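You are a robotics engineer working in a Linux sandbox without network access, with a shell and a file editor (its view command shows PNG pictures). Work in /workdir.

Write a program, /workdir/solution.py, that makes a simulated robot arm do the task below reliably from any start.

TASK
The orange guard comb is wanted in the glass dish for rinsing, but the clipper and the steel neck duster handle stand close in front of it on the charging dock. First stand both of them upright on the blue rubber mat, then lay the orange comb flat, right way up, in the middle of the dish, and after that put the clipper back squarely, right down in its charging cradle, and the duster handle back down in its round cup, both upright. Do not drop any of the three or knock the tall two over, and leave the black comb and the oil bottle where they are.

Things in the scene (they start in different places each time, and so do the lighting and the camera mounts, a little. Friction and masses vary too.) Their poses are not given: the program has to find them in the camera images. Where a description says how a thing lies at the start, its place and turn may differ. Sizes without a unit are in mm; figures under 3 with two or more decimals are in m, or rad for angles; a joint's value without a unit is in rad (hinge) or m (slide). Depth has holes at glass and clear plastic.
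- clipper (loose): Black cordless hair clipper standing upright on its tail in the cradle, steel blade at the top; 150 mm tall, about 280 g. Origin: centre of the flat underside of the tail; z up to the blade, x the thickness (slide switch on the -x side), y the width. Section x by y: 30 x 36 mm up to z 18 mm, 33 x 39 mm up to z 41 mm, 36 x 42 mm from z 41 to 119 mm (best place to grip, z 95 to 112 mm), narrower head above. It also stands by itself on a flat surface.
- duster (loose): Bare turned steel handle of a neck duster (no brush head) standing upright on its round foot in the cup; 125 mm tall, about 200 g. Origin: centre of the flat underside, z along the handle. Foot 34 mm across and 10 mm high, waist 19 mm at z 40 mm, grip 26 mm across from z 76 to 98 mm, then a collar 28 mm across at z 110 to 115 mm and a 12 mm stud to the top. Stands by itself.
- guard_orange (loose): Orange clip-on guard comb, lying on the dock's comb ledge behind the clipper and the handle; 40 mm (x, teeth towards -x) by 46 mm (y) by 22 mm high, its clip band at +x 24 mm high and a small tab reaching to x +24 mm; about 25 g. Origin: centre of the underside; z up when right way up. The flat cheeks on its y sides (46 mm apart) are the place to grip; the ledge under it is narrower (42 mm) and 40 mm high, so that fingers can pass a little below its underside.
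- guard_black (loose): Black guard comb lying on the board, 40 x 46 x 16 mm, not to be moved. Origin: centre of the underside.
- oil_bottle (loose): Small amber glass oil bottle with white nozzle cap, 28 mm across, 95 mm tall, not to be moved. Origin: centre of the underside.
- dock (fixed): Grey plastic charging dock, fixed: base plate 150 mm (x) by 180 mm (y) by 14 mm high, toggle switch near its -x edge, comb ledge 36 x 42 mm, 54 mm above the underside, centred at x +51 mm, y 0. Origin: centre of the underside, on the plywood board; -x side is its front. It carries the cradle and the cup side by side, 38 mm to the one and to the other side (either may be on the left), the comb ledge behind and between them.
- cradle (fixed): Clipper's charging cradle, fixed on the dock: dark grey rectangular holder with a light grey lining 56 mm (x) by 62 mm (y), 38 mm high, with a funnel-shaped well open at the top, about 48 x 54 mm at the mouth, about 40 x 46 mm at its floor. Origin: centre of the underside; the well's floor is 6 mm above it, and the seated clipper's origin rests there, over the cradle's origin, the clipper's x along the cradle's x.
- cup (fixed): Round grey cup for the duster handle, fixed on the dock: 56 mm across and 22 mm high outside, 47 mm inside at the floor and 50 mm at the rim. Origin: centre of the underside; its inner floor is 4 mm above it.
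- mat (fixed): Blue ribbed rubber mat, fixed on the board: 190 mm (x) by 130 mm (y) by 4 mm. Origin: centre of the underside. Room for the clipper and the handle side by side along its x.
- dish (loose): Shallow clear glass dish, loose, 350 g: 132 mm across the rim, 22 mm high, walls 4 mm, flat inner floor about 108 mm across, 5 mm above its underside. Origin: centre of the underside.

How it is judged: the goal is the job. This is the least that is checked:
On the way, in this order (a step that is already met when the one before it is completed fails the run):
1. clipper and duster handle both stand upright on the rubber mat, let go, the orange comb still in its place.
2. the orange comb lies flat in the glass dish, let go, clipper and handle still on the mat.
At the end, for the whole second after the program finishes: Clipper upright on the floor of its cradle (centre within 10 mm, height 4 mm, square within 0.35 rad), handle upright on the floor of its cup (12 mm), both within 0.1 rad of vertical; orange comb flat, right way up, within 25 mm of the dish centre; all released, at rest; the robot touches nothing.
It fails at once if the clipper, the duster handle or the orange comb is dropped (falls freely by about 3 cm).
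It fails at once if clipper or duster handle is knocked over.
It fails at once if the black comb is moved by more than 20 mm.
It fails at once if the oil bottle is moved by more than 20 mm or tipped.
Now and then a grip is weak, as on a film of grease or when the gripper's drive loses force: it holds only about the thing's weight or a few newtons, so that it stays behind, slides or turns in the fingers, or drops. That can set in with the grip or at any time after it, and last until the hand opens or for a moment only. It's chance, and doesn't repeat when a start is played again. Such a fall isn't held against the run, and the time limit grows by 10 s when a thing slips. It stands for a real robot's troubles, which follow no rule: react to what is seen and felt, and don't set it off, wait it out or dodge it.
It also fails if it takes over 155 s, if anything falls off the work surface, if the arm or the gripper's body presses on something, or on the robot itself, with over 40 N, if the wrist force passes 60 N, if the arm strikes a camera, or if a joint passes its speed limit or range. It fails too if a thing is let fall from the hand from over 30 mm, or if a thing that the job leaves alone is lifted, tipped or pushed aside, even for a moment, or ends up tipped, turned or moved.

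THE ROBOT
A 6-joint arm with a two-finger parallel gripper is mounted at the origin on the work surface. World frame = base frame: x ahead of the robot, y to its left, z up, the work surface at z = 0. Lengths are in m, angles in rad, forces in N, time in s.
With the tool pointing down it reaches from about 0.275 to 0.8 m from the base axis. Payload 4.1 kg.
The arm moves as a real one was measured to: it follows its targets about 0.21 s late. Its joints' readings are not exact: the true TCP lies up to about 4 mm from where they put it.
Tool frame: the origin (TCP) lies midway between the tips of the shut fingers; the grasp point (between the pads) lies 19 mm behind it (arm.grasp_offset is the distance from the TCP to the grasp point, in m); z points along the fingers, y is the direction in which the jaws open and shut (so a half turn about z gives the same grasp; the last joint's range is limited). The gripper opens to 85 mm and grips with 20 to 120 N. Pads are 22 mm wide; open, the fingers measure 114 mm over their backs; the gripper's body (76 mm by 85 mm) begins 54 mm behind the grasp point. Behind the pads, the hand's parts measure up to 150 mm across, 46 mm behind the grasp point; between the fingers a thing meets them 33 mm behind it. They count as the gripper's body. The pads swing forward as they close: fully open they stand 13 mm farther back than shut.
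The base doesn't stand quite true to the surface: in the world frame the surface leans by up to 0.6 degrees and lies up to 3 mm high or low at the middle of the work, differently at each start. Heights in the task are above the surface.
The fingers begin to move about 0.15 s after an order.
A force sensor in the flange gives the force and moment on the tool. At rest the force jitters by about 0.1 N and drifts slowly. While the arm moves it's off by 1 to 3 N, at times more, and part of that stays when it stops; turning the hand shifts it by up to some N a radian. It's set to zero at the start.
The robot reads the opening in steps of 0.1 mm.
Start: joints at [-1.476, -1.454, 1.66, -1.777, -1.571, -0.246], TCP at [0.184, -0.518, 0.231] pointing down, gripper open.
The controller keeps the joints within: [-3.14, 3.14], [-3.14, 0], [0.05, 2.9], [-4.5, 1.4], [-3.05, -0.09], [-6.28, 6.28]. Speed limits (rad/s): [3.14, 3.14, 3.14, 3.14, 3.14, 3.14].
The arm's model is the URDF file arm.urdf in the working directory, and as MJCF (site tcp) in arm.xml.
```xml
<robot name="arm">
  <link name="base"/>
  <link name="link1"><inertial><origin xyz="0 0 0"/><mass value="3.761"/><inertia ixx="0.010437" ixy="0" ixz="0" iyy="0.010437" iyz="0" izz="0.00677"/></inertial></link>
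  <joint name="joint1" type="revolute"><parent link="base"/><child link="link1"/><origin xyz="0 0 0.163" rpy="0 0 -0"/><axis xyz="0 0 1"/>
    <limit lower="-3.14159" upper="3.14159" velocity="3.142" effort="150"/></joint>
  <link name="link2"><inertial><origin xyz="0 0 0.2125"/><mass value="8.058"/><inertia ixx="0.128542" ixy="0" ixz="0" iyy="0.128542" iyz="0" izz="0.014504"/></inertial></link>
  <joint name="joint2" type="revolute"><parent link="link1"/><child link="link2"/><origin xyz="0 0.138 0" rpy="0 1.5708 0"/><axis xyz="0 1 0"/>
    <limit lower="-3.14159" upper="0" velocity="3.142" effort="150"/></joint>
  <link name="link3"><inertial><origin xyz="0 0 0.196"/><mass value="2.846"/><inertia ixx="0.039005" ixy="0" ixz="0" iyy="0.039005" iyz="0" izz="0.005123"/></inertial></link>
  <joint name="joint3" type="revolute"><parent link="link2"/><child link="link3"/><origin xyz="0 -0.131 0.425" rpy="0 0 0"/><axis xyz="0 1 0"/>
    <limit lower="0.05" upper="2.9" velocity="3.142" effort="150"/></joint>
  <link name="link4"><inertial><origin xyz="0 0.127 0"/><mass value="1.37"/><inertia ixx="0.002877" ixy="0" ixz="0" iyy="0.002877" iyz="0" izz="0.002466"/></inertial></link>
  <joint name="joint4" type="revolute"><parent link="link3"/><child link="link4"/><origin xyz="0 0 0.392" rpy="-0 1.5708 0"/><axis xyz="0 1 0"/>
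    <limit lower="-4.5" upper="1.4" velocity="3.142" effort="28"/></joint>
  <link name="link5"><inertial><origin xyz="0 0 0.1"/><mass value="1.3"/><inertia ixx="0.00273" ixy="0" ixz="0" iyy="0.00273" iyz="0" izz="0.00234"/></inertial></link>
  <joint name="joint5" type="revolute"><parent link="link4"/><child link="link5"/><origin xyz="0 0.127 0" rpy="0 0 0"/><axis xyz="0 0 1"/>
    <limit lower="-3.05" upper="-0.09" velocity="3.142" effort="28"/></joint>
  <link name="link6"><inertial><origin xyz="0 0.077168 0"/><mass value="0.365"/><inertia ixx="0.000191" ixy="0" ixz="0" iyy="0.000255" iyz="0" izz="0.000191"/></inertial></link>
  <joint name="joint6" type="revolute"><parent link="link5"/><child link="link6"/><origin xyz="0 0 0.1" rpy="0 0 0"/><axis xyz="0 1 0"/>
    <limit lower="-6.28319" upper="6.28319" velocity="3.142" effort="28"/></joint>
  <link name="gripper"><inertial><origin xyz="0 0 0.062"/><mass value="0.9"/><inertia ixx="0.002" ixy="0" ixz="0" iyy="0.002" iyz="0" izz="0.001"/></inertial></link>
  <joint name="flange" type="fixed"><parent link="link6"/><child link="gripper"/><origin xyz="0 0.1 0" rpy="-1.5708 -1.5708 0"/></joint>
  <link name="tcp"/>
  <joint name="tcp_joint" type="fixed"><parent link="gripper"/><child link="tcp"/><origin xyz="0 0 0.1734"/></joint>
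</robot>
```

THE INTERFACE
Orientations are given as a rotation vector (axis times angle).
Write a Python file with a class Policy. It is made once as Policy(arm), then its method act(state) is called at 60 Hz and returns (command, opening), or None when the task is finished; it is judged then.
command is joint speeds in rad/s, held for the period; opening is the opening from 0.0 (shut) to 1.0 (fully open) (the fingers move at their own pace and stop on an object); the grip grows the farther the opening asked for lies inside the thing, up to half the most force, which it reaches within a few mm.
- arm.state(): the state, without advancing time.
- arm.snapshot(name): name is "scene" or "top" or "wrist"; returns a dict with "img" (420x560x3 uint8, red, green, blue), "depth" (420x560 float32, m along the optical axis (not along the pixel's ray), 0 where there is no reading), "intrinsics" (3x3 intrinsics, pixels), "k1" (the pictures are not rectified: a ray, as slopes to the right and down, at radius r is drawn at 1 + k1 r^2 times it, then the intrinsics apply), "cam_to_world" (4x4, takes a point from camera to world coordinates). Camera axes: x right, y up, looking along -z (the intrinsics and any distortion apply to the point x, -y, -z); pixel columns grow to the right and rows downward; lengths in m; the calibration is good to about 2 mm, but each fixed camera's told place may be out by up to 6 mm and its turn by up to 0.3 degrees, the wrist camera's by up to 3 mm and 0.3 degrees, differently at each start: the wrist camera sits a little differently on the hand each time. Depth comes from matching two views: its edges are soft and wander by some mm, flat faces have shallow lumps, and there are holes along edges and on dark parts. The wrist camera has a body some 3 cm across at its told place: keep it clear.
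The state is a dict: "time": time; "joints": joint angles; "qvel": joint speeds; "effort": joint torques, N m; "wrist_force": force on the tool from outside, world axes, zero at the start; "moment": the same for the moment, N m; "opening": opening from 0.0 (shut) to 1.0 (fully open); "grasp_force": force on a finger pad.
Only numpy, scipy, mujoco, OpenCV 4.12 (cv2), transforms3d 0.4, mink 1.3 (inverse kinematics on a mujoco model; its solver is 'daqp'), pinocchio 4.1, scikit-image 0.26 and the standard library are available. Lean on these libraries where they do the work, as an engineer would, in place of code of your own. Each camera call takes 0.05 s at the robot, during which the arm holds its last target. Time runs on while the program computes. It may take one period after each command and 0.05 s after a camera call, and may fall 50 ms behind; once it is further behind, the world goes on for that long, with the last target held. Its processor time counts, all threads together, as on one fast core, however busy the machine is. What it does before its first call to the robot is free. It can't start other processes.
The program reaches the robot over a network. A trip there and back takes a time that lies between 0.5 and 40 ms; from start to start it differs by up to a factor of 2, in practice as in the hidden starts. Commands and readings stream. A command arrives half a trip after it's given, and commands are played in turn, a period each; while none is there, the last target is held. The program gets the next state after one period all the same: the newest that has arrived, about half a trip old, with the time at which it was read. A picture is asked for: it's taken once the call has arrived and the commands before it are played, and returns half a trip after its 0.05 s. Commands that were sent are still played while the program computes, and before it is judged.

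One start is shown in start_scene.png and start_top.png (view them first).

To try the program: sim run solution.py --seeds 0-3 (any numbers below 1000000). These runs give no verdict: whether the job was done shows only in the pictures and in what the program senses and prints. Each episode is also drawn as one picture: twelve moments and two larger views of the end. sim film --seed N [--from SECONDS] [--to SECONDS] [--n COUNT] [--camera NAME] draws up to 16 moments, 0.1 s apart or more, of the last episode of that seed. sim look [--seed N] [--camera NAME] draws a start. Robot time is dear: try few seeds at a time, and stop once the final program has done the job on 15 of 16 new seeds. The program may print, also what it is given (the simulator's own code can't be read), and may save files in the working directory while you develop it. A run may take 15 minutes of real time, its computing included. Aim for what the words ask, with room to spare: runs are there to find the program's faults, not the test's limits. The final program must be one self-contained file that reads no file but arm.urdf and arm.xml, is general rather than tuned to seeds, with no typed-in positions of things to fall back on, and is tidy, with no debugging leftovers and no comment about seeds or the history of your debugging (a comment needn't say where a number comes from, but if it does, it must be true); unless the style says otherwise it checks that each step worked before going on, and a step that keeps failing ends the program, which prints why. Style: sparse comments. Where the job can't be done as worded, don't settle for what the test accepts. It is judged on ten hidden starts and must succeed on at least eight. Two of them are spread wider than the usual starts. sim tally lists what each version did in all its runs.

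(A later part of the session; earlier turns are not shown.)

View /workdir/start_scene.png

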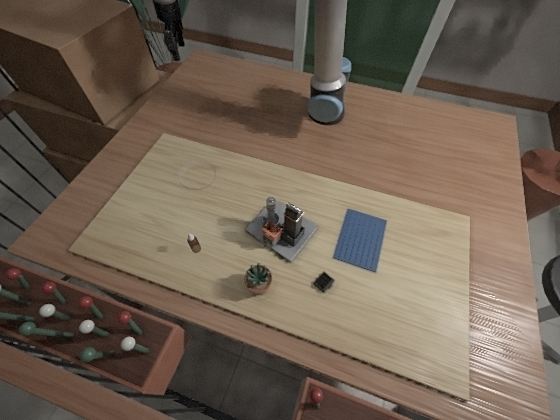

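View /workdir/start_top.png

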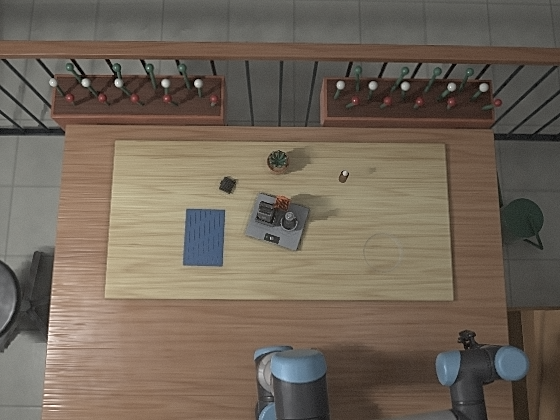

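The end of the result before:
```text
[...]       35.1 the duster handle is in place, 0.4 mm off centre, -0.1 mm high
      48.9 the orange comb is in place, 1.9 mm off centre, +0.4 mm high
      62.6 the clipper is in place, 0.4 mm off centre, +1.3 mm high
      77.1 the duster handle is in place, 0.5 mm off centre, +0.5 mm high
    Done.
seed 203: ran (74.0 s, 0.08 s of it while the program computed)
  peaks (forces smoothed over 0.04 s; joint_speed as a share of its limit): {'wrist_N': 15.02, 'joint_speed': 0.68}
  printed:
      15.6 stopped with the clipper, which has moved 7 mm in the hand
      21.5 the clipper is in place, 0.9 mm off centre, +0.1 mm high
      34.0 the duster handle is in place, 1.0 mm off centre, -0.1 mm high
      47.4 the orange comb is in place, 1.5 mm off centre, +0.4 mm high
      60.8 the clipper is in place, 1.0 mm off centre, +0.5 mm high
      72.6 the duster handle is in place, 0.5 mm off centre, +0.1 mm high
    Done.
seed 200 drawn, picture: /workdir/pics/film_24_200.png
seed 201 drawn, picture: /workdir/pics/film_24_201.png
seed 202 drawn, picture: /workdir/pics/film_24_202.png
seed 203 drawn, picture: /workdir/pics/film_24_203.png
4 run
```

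```bash
cd /workdir; cat > ends.py <<'E'
import cv2,numpy as np,sys,glob,os
R=[]
for s in sys.argv[1:]:
    im=cv2.imread(max(glob.glob(f'pics/film_*_{s}.png'),key=os.path.getmtime))
    R.append(np.hstack([np.vstack([im[:225,:300],im[450:675,900:]]),im[675:,100:500],im[675:,700:1130]]))
cv2.imwrite('m.png',np.vstack([np.hstack(R[i:i+2]) for i in range(0,len(R),2)]))
E
sim run solution.py --seeds 204-209; python ends.py $(seq 200 209)
```

View /workdir/m.png

```text
seed 204: ran (83.78 s, 0.07 s of it while the program computed)
  peaks (forces smoothed over 0.04 s; joint_speed as a share of its limit): {'wrist_N': 14.67, 'joint_speed': 0.7}
  printed:
      20.9 the clipper is in place, 1.5 mm off centre, -0.1 mm high
      26.0 stopped with the duster handle, which has moved 0 mm in the hand
      26.0 the grip on the duster handle is unsound, setting it down
      35.2 stopped with the duster handle, which has moved 1 mm in the hand
      35.2 the grip on the duster handle is unsound, setting it down
      36.0 the grip on the duster handle is unsound, setting it down
      40.4 the duster handle is in place, 0.4 mm off centre, -0.7 mm high
      53.7 the orange comb is in place, 1.0 mm off centre, +0.0 mm high
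      67.4 the clipper is in place, 1.0 mm off centre, +0.3 mm high
      72.6 weak grip on the duster handle, gripping again
      82.4 the duster handle is in place, 0.9 mm off centre, -0.8 mm high
    Done.
seed 205: ran (75.62 s, 0.2 s of it while the program computed)
  peaks (forces smoothed over 0.04 s; joint_speed as a share of its limit): {'wrist_N': 13.73, 'joint_speed': 0.67}
  printed:
      20.9 the clipper is in place, 1.7 mm off centre, +1.1 mm high
      33.6 the duster handle is in place, 0.6 mm off centre, +0.6 mm high
      46.8 the orange comb is in place, 1.8 mm off centre, +0.8 mm high
      61.4 the clipper is in place, 0.2 mm off centre, +1.9 mm high
      74.2 the duster handle is in place, 0.4 mm off centre, +0.6 mm high
    Done.
seed 206: ran (80.07 s, 0.08 s of it while the program computed)
  peaks (forces smoothed over 0.04 s; joint_speed as a share of its limit): {'wrist_N': 13.78, 'joint_speed': 0.66}
  printed:
      20.7 the clipper is in place, 1.5 mm off centre, -0.5 mm high
      35.0 the duster handle is in place, 0.3 mm off centre, -0.5 mm high
      49.4 the orange comb is in place, 1.6 mm off centre, -0.1 mm high
      63.0 the clipper is in place, 0.4 mm off centre, +0.3 mm high
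      78.7 the duster handle is in place, 0.8 mm off centre, -0.6 mm high
    Done.
seed 207: ran (74.95 s, 0.1 s of it while the program computed)
  peaks (forces smoothed over 0.04 s; joint_speed as a share of its limit): {'wrist_N': 12.7, 'joint_speed': 0.69}
  printed:
      20.7 the clipper is in place, 1.3 mm off centre, +1.1 mm high
      33.0 the duster handle is in place, 0.5 mm off centre, -0.5 mm high
      46.1 the orange comb is in place, 1.4 mm off centre, +0.2 mm high
      60.0 the clipper is in place, 2.7 mm off centre, +1.1 mm high
      73.6 the duster handle is in place, 0.9 mm off centre, +0.1 mm high
    Done.
seed 208: ran (76.04 s, 0.17 s of it while the program computed)
  peaks (forces smoothed over 0.04 s; joint_speed as a share of its limit): {'wrist_N': 16.94, 'joint_speed': 0.68}
  printed:
      11.3 weak grip on the clipper, gripping again
      15.2 stopped with the clipper, which has moved 5 mm in the hand
      21.7 the clipper is in place, 0.8 mm off centre, +1.4 mm high
      35.3 the duster handle is in place, 0.7 mm off centre, +0.2 mm high
      47.7 the orange comb is in place, 1.3 mm off centre, +0.4 mm high
      60.8 the clipper is in place, 1.8 mm off centre, +1.5 mm high
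      74.7 the duster handle is in place, 0.6 mm off centre, +0.8 mm high
    Done.
seed 209: ran (76.91 s, 0.09 s of it while the program computed)
  peaks (forces smoothed over 0.04 s; joint_speed as a share of its limit): {'wrist_N': 14.14, 'joint_speed': 0.66}
  printed:
      21.1 the clipper is in place, 2.5 mm off centre, +1.6 mm high
      33.7 the duster handle is in place, 0.5 mm off centre, +0.1 mm high
      47.0 the orange comb is in place, 0.8 mm off centre, +0.2 mm high
      60.9 the clipper is in place, 1.0 mm off centre, +1.9 mm high
      65.6 weak grip on the duster handle, gripping again
      75.5 the duster handle is in place, 0.6 mm off centre, +0.7 mm high
    Done.
seed 204 drawn, picture: /workdir/pics/film_30_204.png
seed 205 drawn, picture: /workdir/pics/film_30_205.png
seed 206 drawn, picture: /workdir/pics/film_30_206.png
seed 207 drawn, picture: /workdir/pics/film_30_207.png
seed 208 drawn, picture: /workdir/pics/film_30_208.png
seed 209 drawn, picture: /workdir/pics/film_30_209.png
6 run
```

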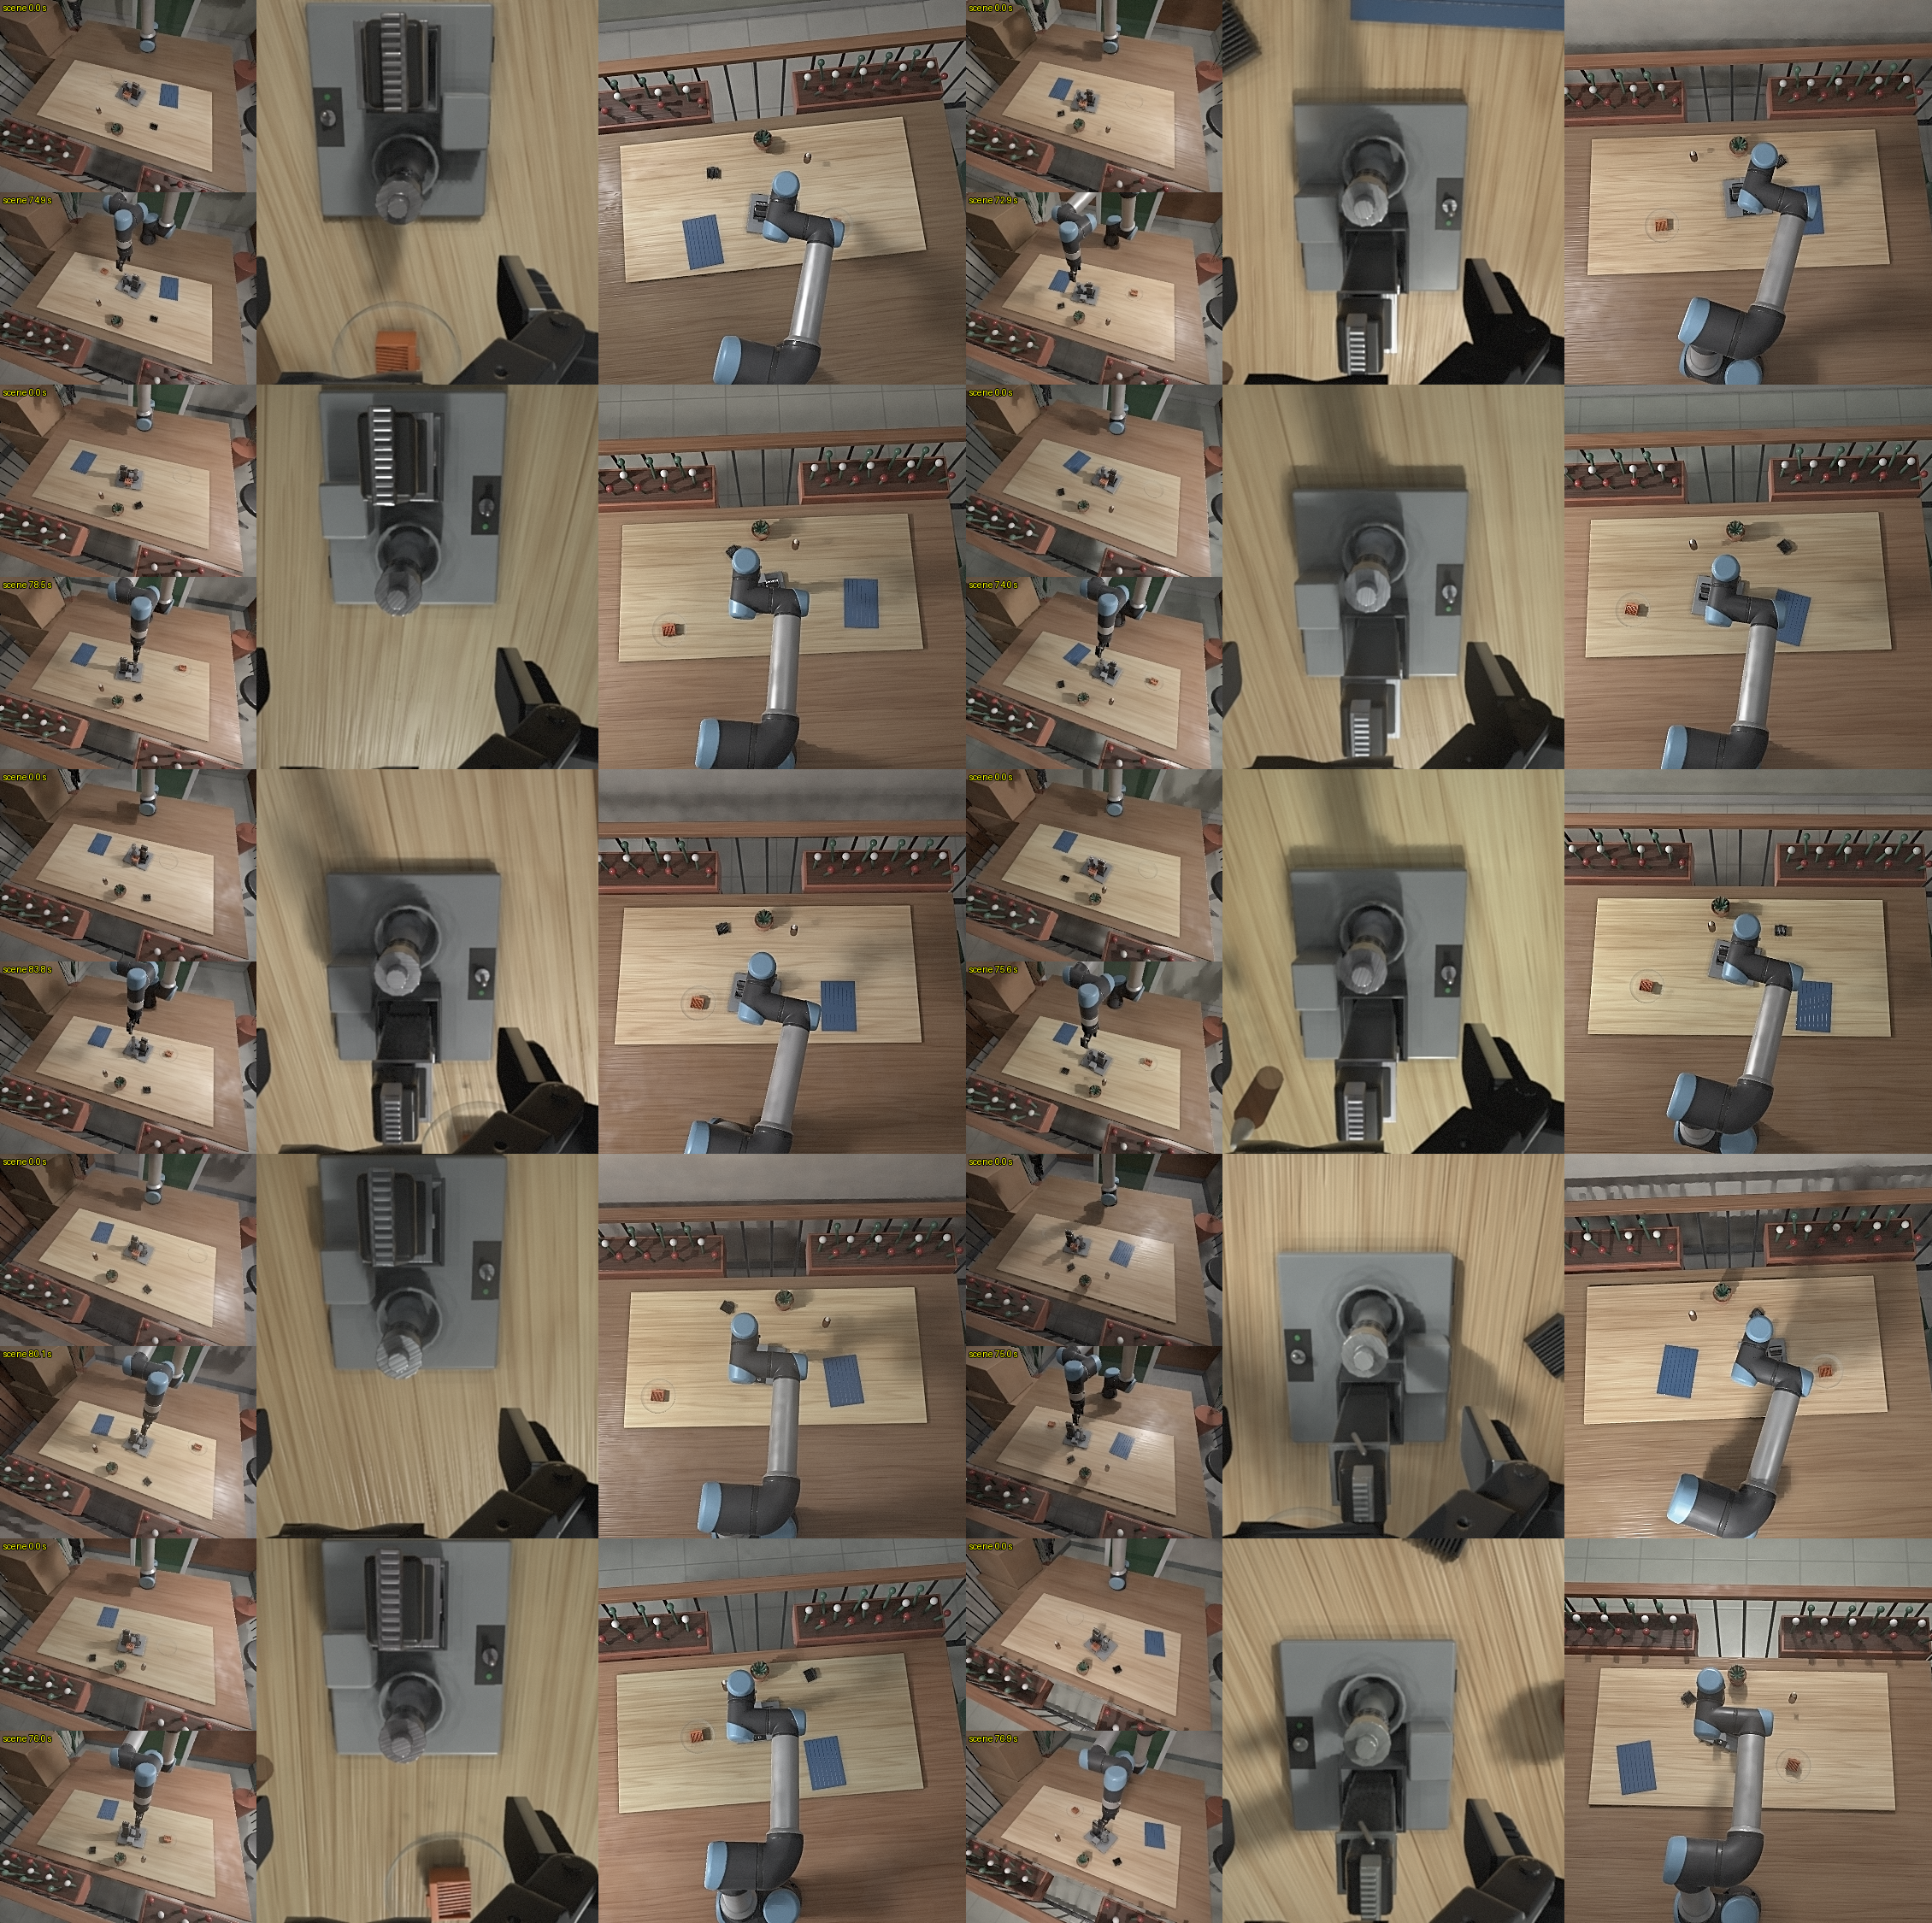

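```bash
cd /workdir; sim run solution.py --seeds 210-213; sim run solution.py --seeds 105; sim run solution.py --seeds 109; python ends.py 210 211 212 213 105 109; sim tally
```

View /workdir/m.png

```text
seed 210: ran (77.08 s, 0.11 s of it while the program computed)
  peaks (forces smoothed over 0.04 s; joint_speed as a share of its limit): {'wrist_N': 13.03, 'joint_speed': 0.65}
  printed:
      20.0 the clipper is in place, 2.1 mm off centre, +0.0 mm high
      33.5 the duster handle is in place, 0.4 mm off centre, -0.8 mm high
      47.8 the orange comb is in place, 1.8 mm off centre, +0.0 mm high
      61.4 the clipper is in place, 1.8 mm off centre, +0.2 mm high
      75.7 the duster handle is in place, 1.3 mm off centre, -0.8 mm high
    Done.
seed 211: ran (77.53 s, 0.08 s of it while the program computed)
  peaks (forces smoothed over 0.04 s; joint_speed as a share of its limit): {'wrist_N': 18.28, 'joint_speed': 0.68}
  printed:
      19.3 the clipper is in place, 2.0 mm off centre, +1.8 mm high
      24.1 weak grip on the duster handle, gripping again
      35.0 the duster handle is in place, 0.5 mm off centre, +0.8 mm high
      48.2 the orange comb is in place, 3.7 mm off centre, +0.7 mm high
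      61.3 the clipper is in place, 0.9 mm off centre, +2.5 mm high
      76.2 the duster handle is in place, 1.2 mm off centre, +1.1 mm high
    Done.
seed 212: ran (76.16 s, 0.07 s of it while the program computed)
  peaks (forces smoothed over 0.04 s; joint_speed as a share of its limit): {'wrist_N': 14.83, 'joint_speed': 0.69}
  printed:
      19.4 the clipper is in place, 1.6 mm off centre, -0.8 mm high
      32.9 the duster handle is in place, 0.8 mm off centre, -0.6 mm high
      37.4 weak grip on the orange comb, gripping again
      47.5 the orange comb is in place, 3.7 mm off centre, +0.0 mm high
      60.4 the clipper is in place, 0.9 mm off centre, +0.3 mm high
      74.8 the duster handle is in place, 0.4 mm off centre, -0.9 mm high
    Done.
seed 213: ran (83.3 s, 0.17 s of it while the program computed)
  peaks (forces smoothed over 0.04 s; joint_speed as a share of its limit): {'wrist_N': 12.12, 'joint_speed': 0.7}
  printed:
      22.4 the clipper is in place, 1.3 mm off centre, +0.6 mm high
      37.2 the duster handle is in place, 1.2 mm off centre, +0.3 mm high
      51.3 the orange comb is in place, 3.8 mm off centre, +0.6 mm high
      57.0 weak grip on the clipper, gripping again
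      68.1 the clipper is in place, 1.1 mm off centre, +1.5 mm high
      81.9 the duster handle is in place, 0.3 mm off centre, +0.4 mm high
    Done.
seed 210 drawn, picture: /workdir/pics/film_34_210.png
seed 211 drawn, picture: /workdir/pics/film_34_211.png
seed 212 drawn, picture: /workdir/pics/film_34_212.png
seed 213 drawn, picture: /workdir/pics/film_34_213.png
4 run
seed 105: ran (84.38 s, 0.2 s of it while the program computed)
  peaks (forces smoothed over 0.04 s; joint_speed as a share of its limit): {'wrist_N': 13.85, 'joint_speed': 0.68}
  printed:
      19.8 the clipper is in place, 2.2 mm off centre, +0.5 mm high
      25.4 the grip on the duster handle is unsound, setting it down
      42.3 the duster handle is in place, 0.7 mm off centre, -0.7 mm high
      55.3 the orange comb is in place, 2.2 mm off centre, +0.0 mm high
      68.5 the clipper is in place, 1.4 mm off centre, +0.7 mm high
      83.0 the duster handle is in place, 1.0 mm off centre, -0.1 mm high
    Done.
seed 105 drawn, picture: /workdir/pics/film_35_105.png
1 run
seed 109: ran (77.46 s, 0.13 s of it while the program computed)
  peaks (forces smoothed over 0.04 s; joint_speed as a share of its limit): {'wrist_N': 13.11, 'joint_speed': 0.71}
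  printed:
      19.9 the clipper is in place, 1.0 mm off centre, -0.3 mm high
      34.5 the duster handle is in place, 0.4 mm off centre, -0.5 mm high
      48.5 the orange comb is in place, 4.7 mm off centre, +0.3 mm high
      61.9 the clipper is in place, 0.7 mm off centre, -0.3 mm high
      76.1 the duster handle is in place, 0.3 mm off centre, -0.3 mm high
    Done.
seed 109 drawn, picture: /workdir/pics/film_36_109.png
1 run
versions 1-1: 3 runs
version 2, p1.py: 2 runs, on seeds 0-1; peak wrist force 1 N, highest fall 0 mm, largest shift of a thing to be left alone 0 mm
version 3, dev.py: 2 runs, on seeds 0-1; peak wrist force 29 N, highest fall 0 mm, largest shift of a thing to be left alone 0 mm
version 4, dev.py: 3 runs, on seeds 2-4; peak wrist force 4 N, highest fall 0 mm, largest shift of a thing to be left alone 0 mm
version 5, dev.py: 3 runs, on seeds 2-4; peak wrist force 14 N, highest fall 0 mm, largest shift of a thing to be left alone 0 mm
version 6, dev_5.py: 1 runs, on seeds 5; peak wrist force 15 N, highest fall 10 mm, largest shift of a thing to be left alone 0 mm
version 7, dev_6.py: 1 runs, on seeds 6; peak wrist force 14 N, highest fall 45 mm, largest shift of a thing to be left alone 0 mm
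version 8, dev_f.py: 1 runs, on seeds 3; peak wrist force 14 N, highest fall 22 mm, largest shift of a thing to be left alone 0 mm
version 9, dev_7.py: 1 runs, on seeds 7; peak wrist force 17 N, highest fall 27 mm, largest shift of a thing to be left alone 0 mm
version 10, dev_f.py: 1 runs, on seeds 8; peak wrist force 14 N, highest fall 23 mm, largest shift of a thing to be left alone 0 mm
version 11, dev_a.py: 1 runs, on seeds 2; peak wrist force 8 N, highest fall 5 mm, largest shift of a thing to be left alone 0 mm
version 12, dev_b.py: 1 runs, on seeds 4; peak wrist force 24 N, highest fall 7 mm, largest shift of a thing to be left alone 0 mm
version 13, solution.py as it stands: 16 runs, on seeds 105,109,200-213; peak wrist force 18 N, highest fall 0 mm, largest shift of a thing to be left alone 0 mm
```

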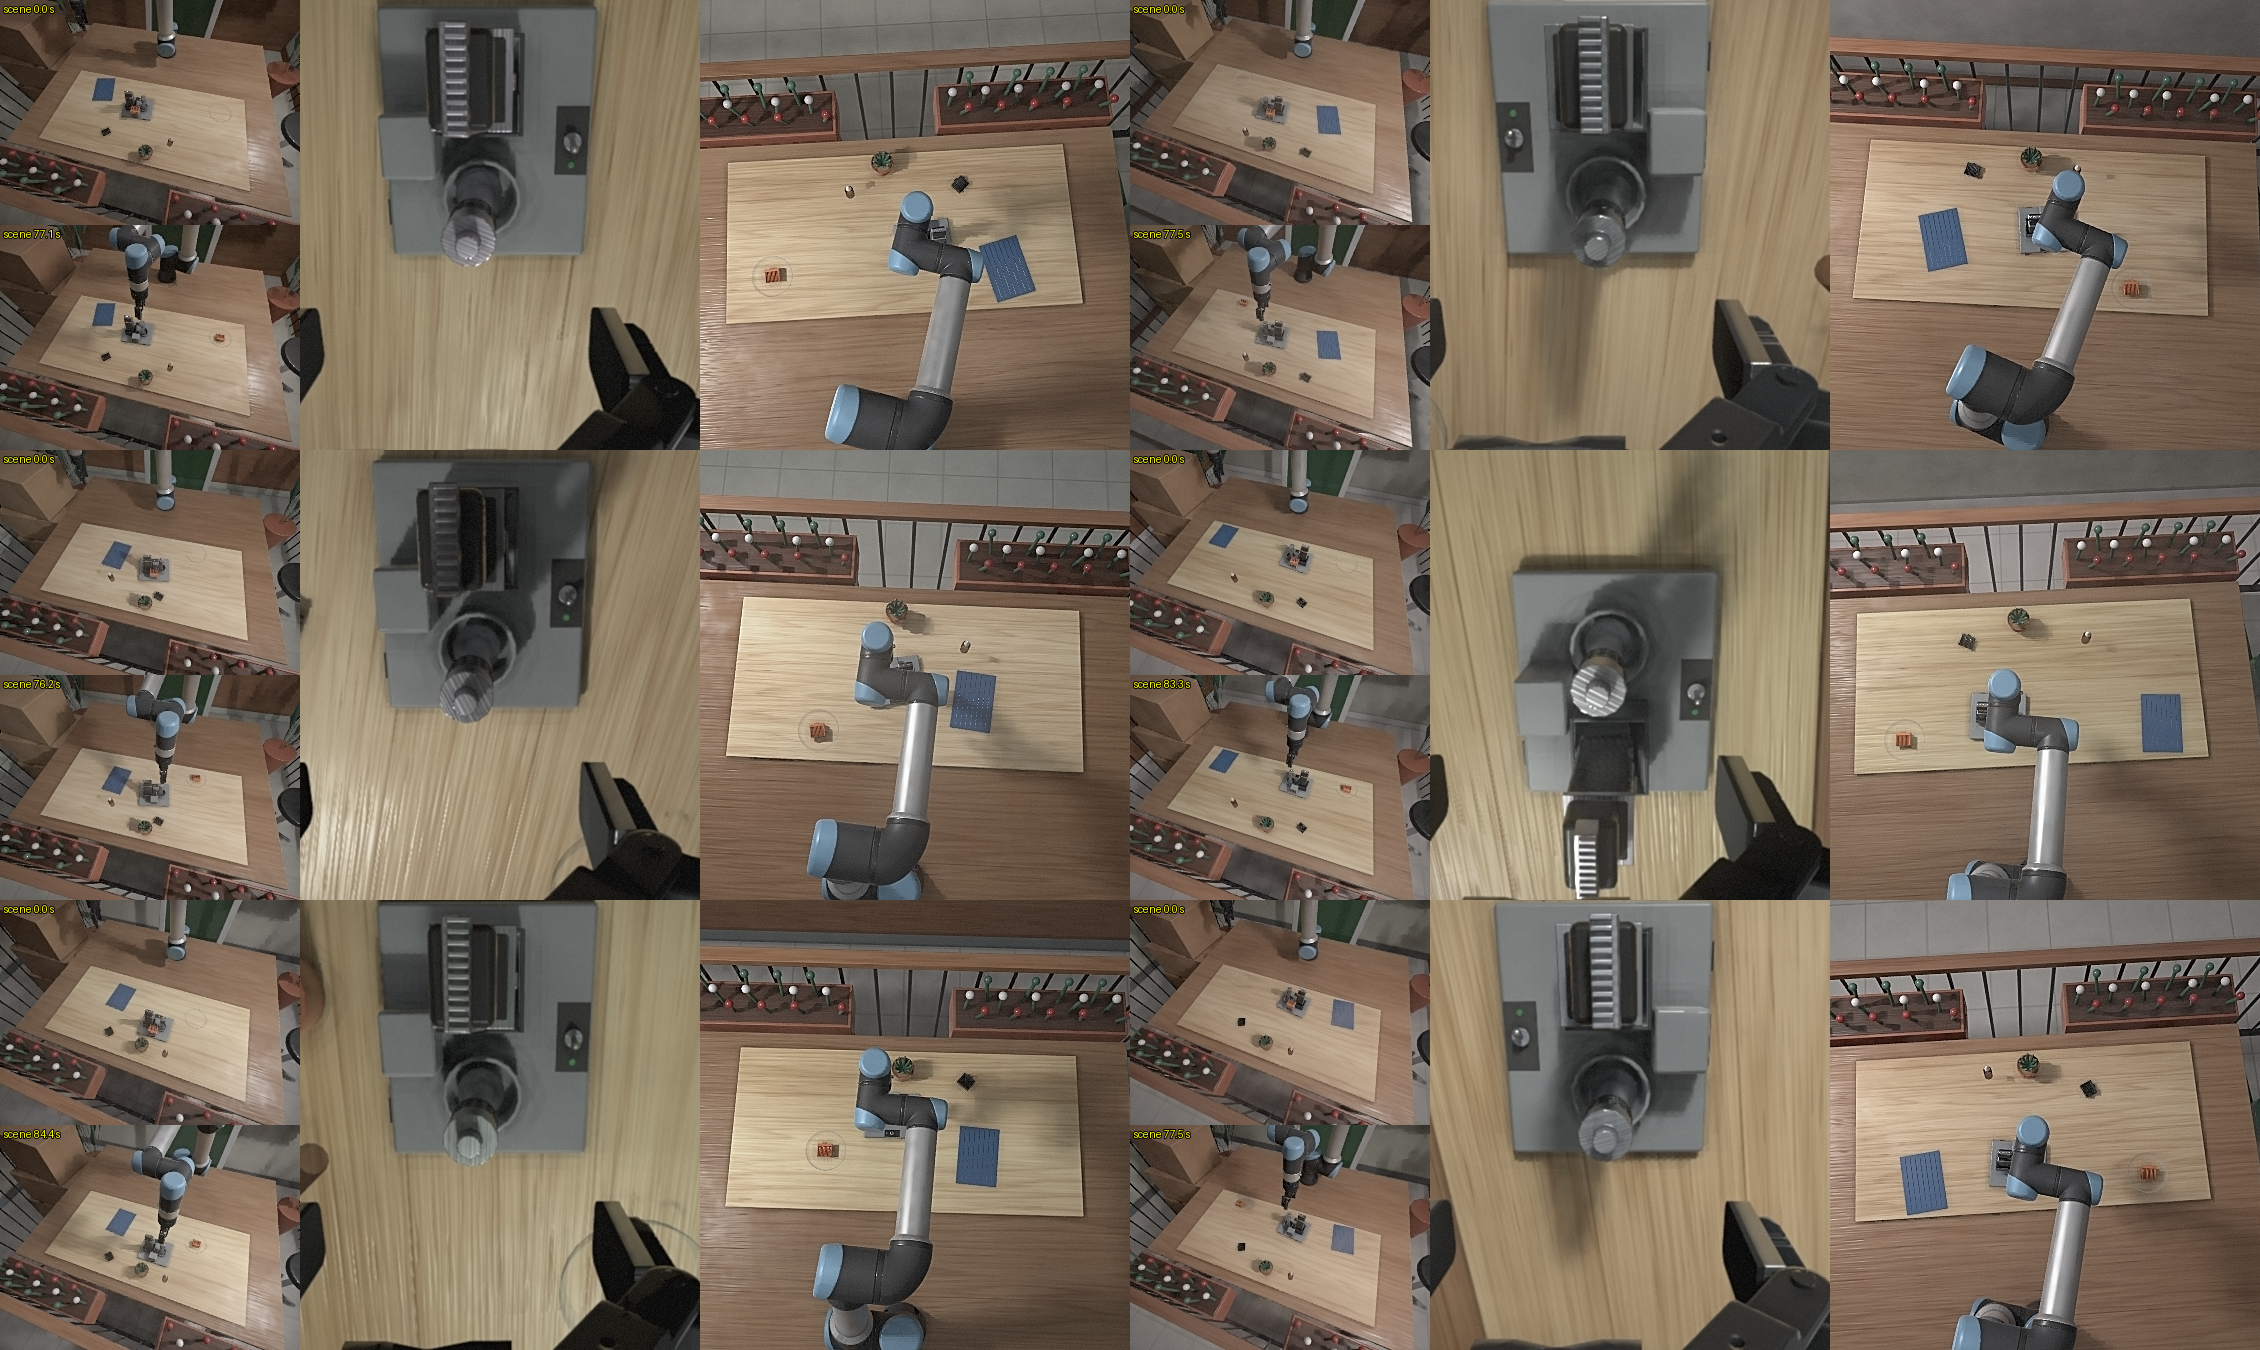

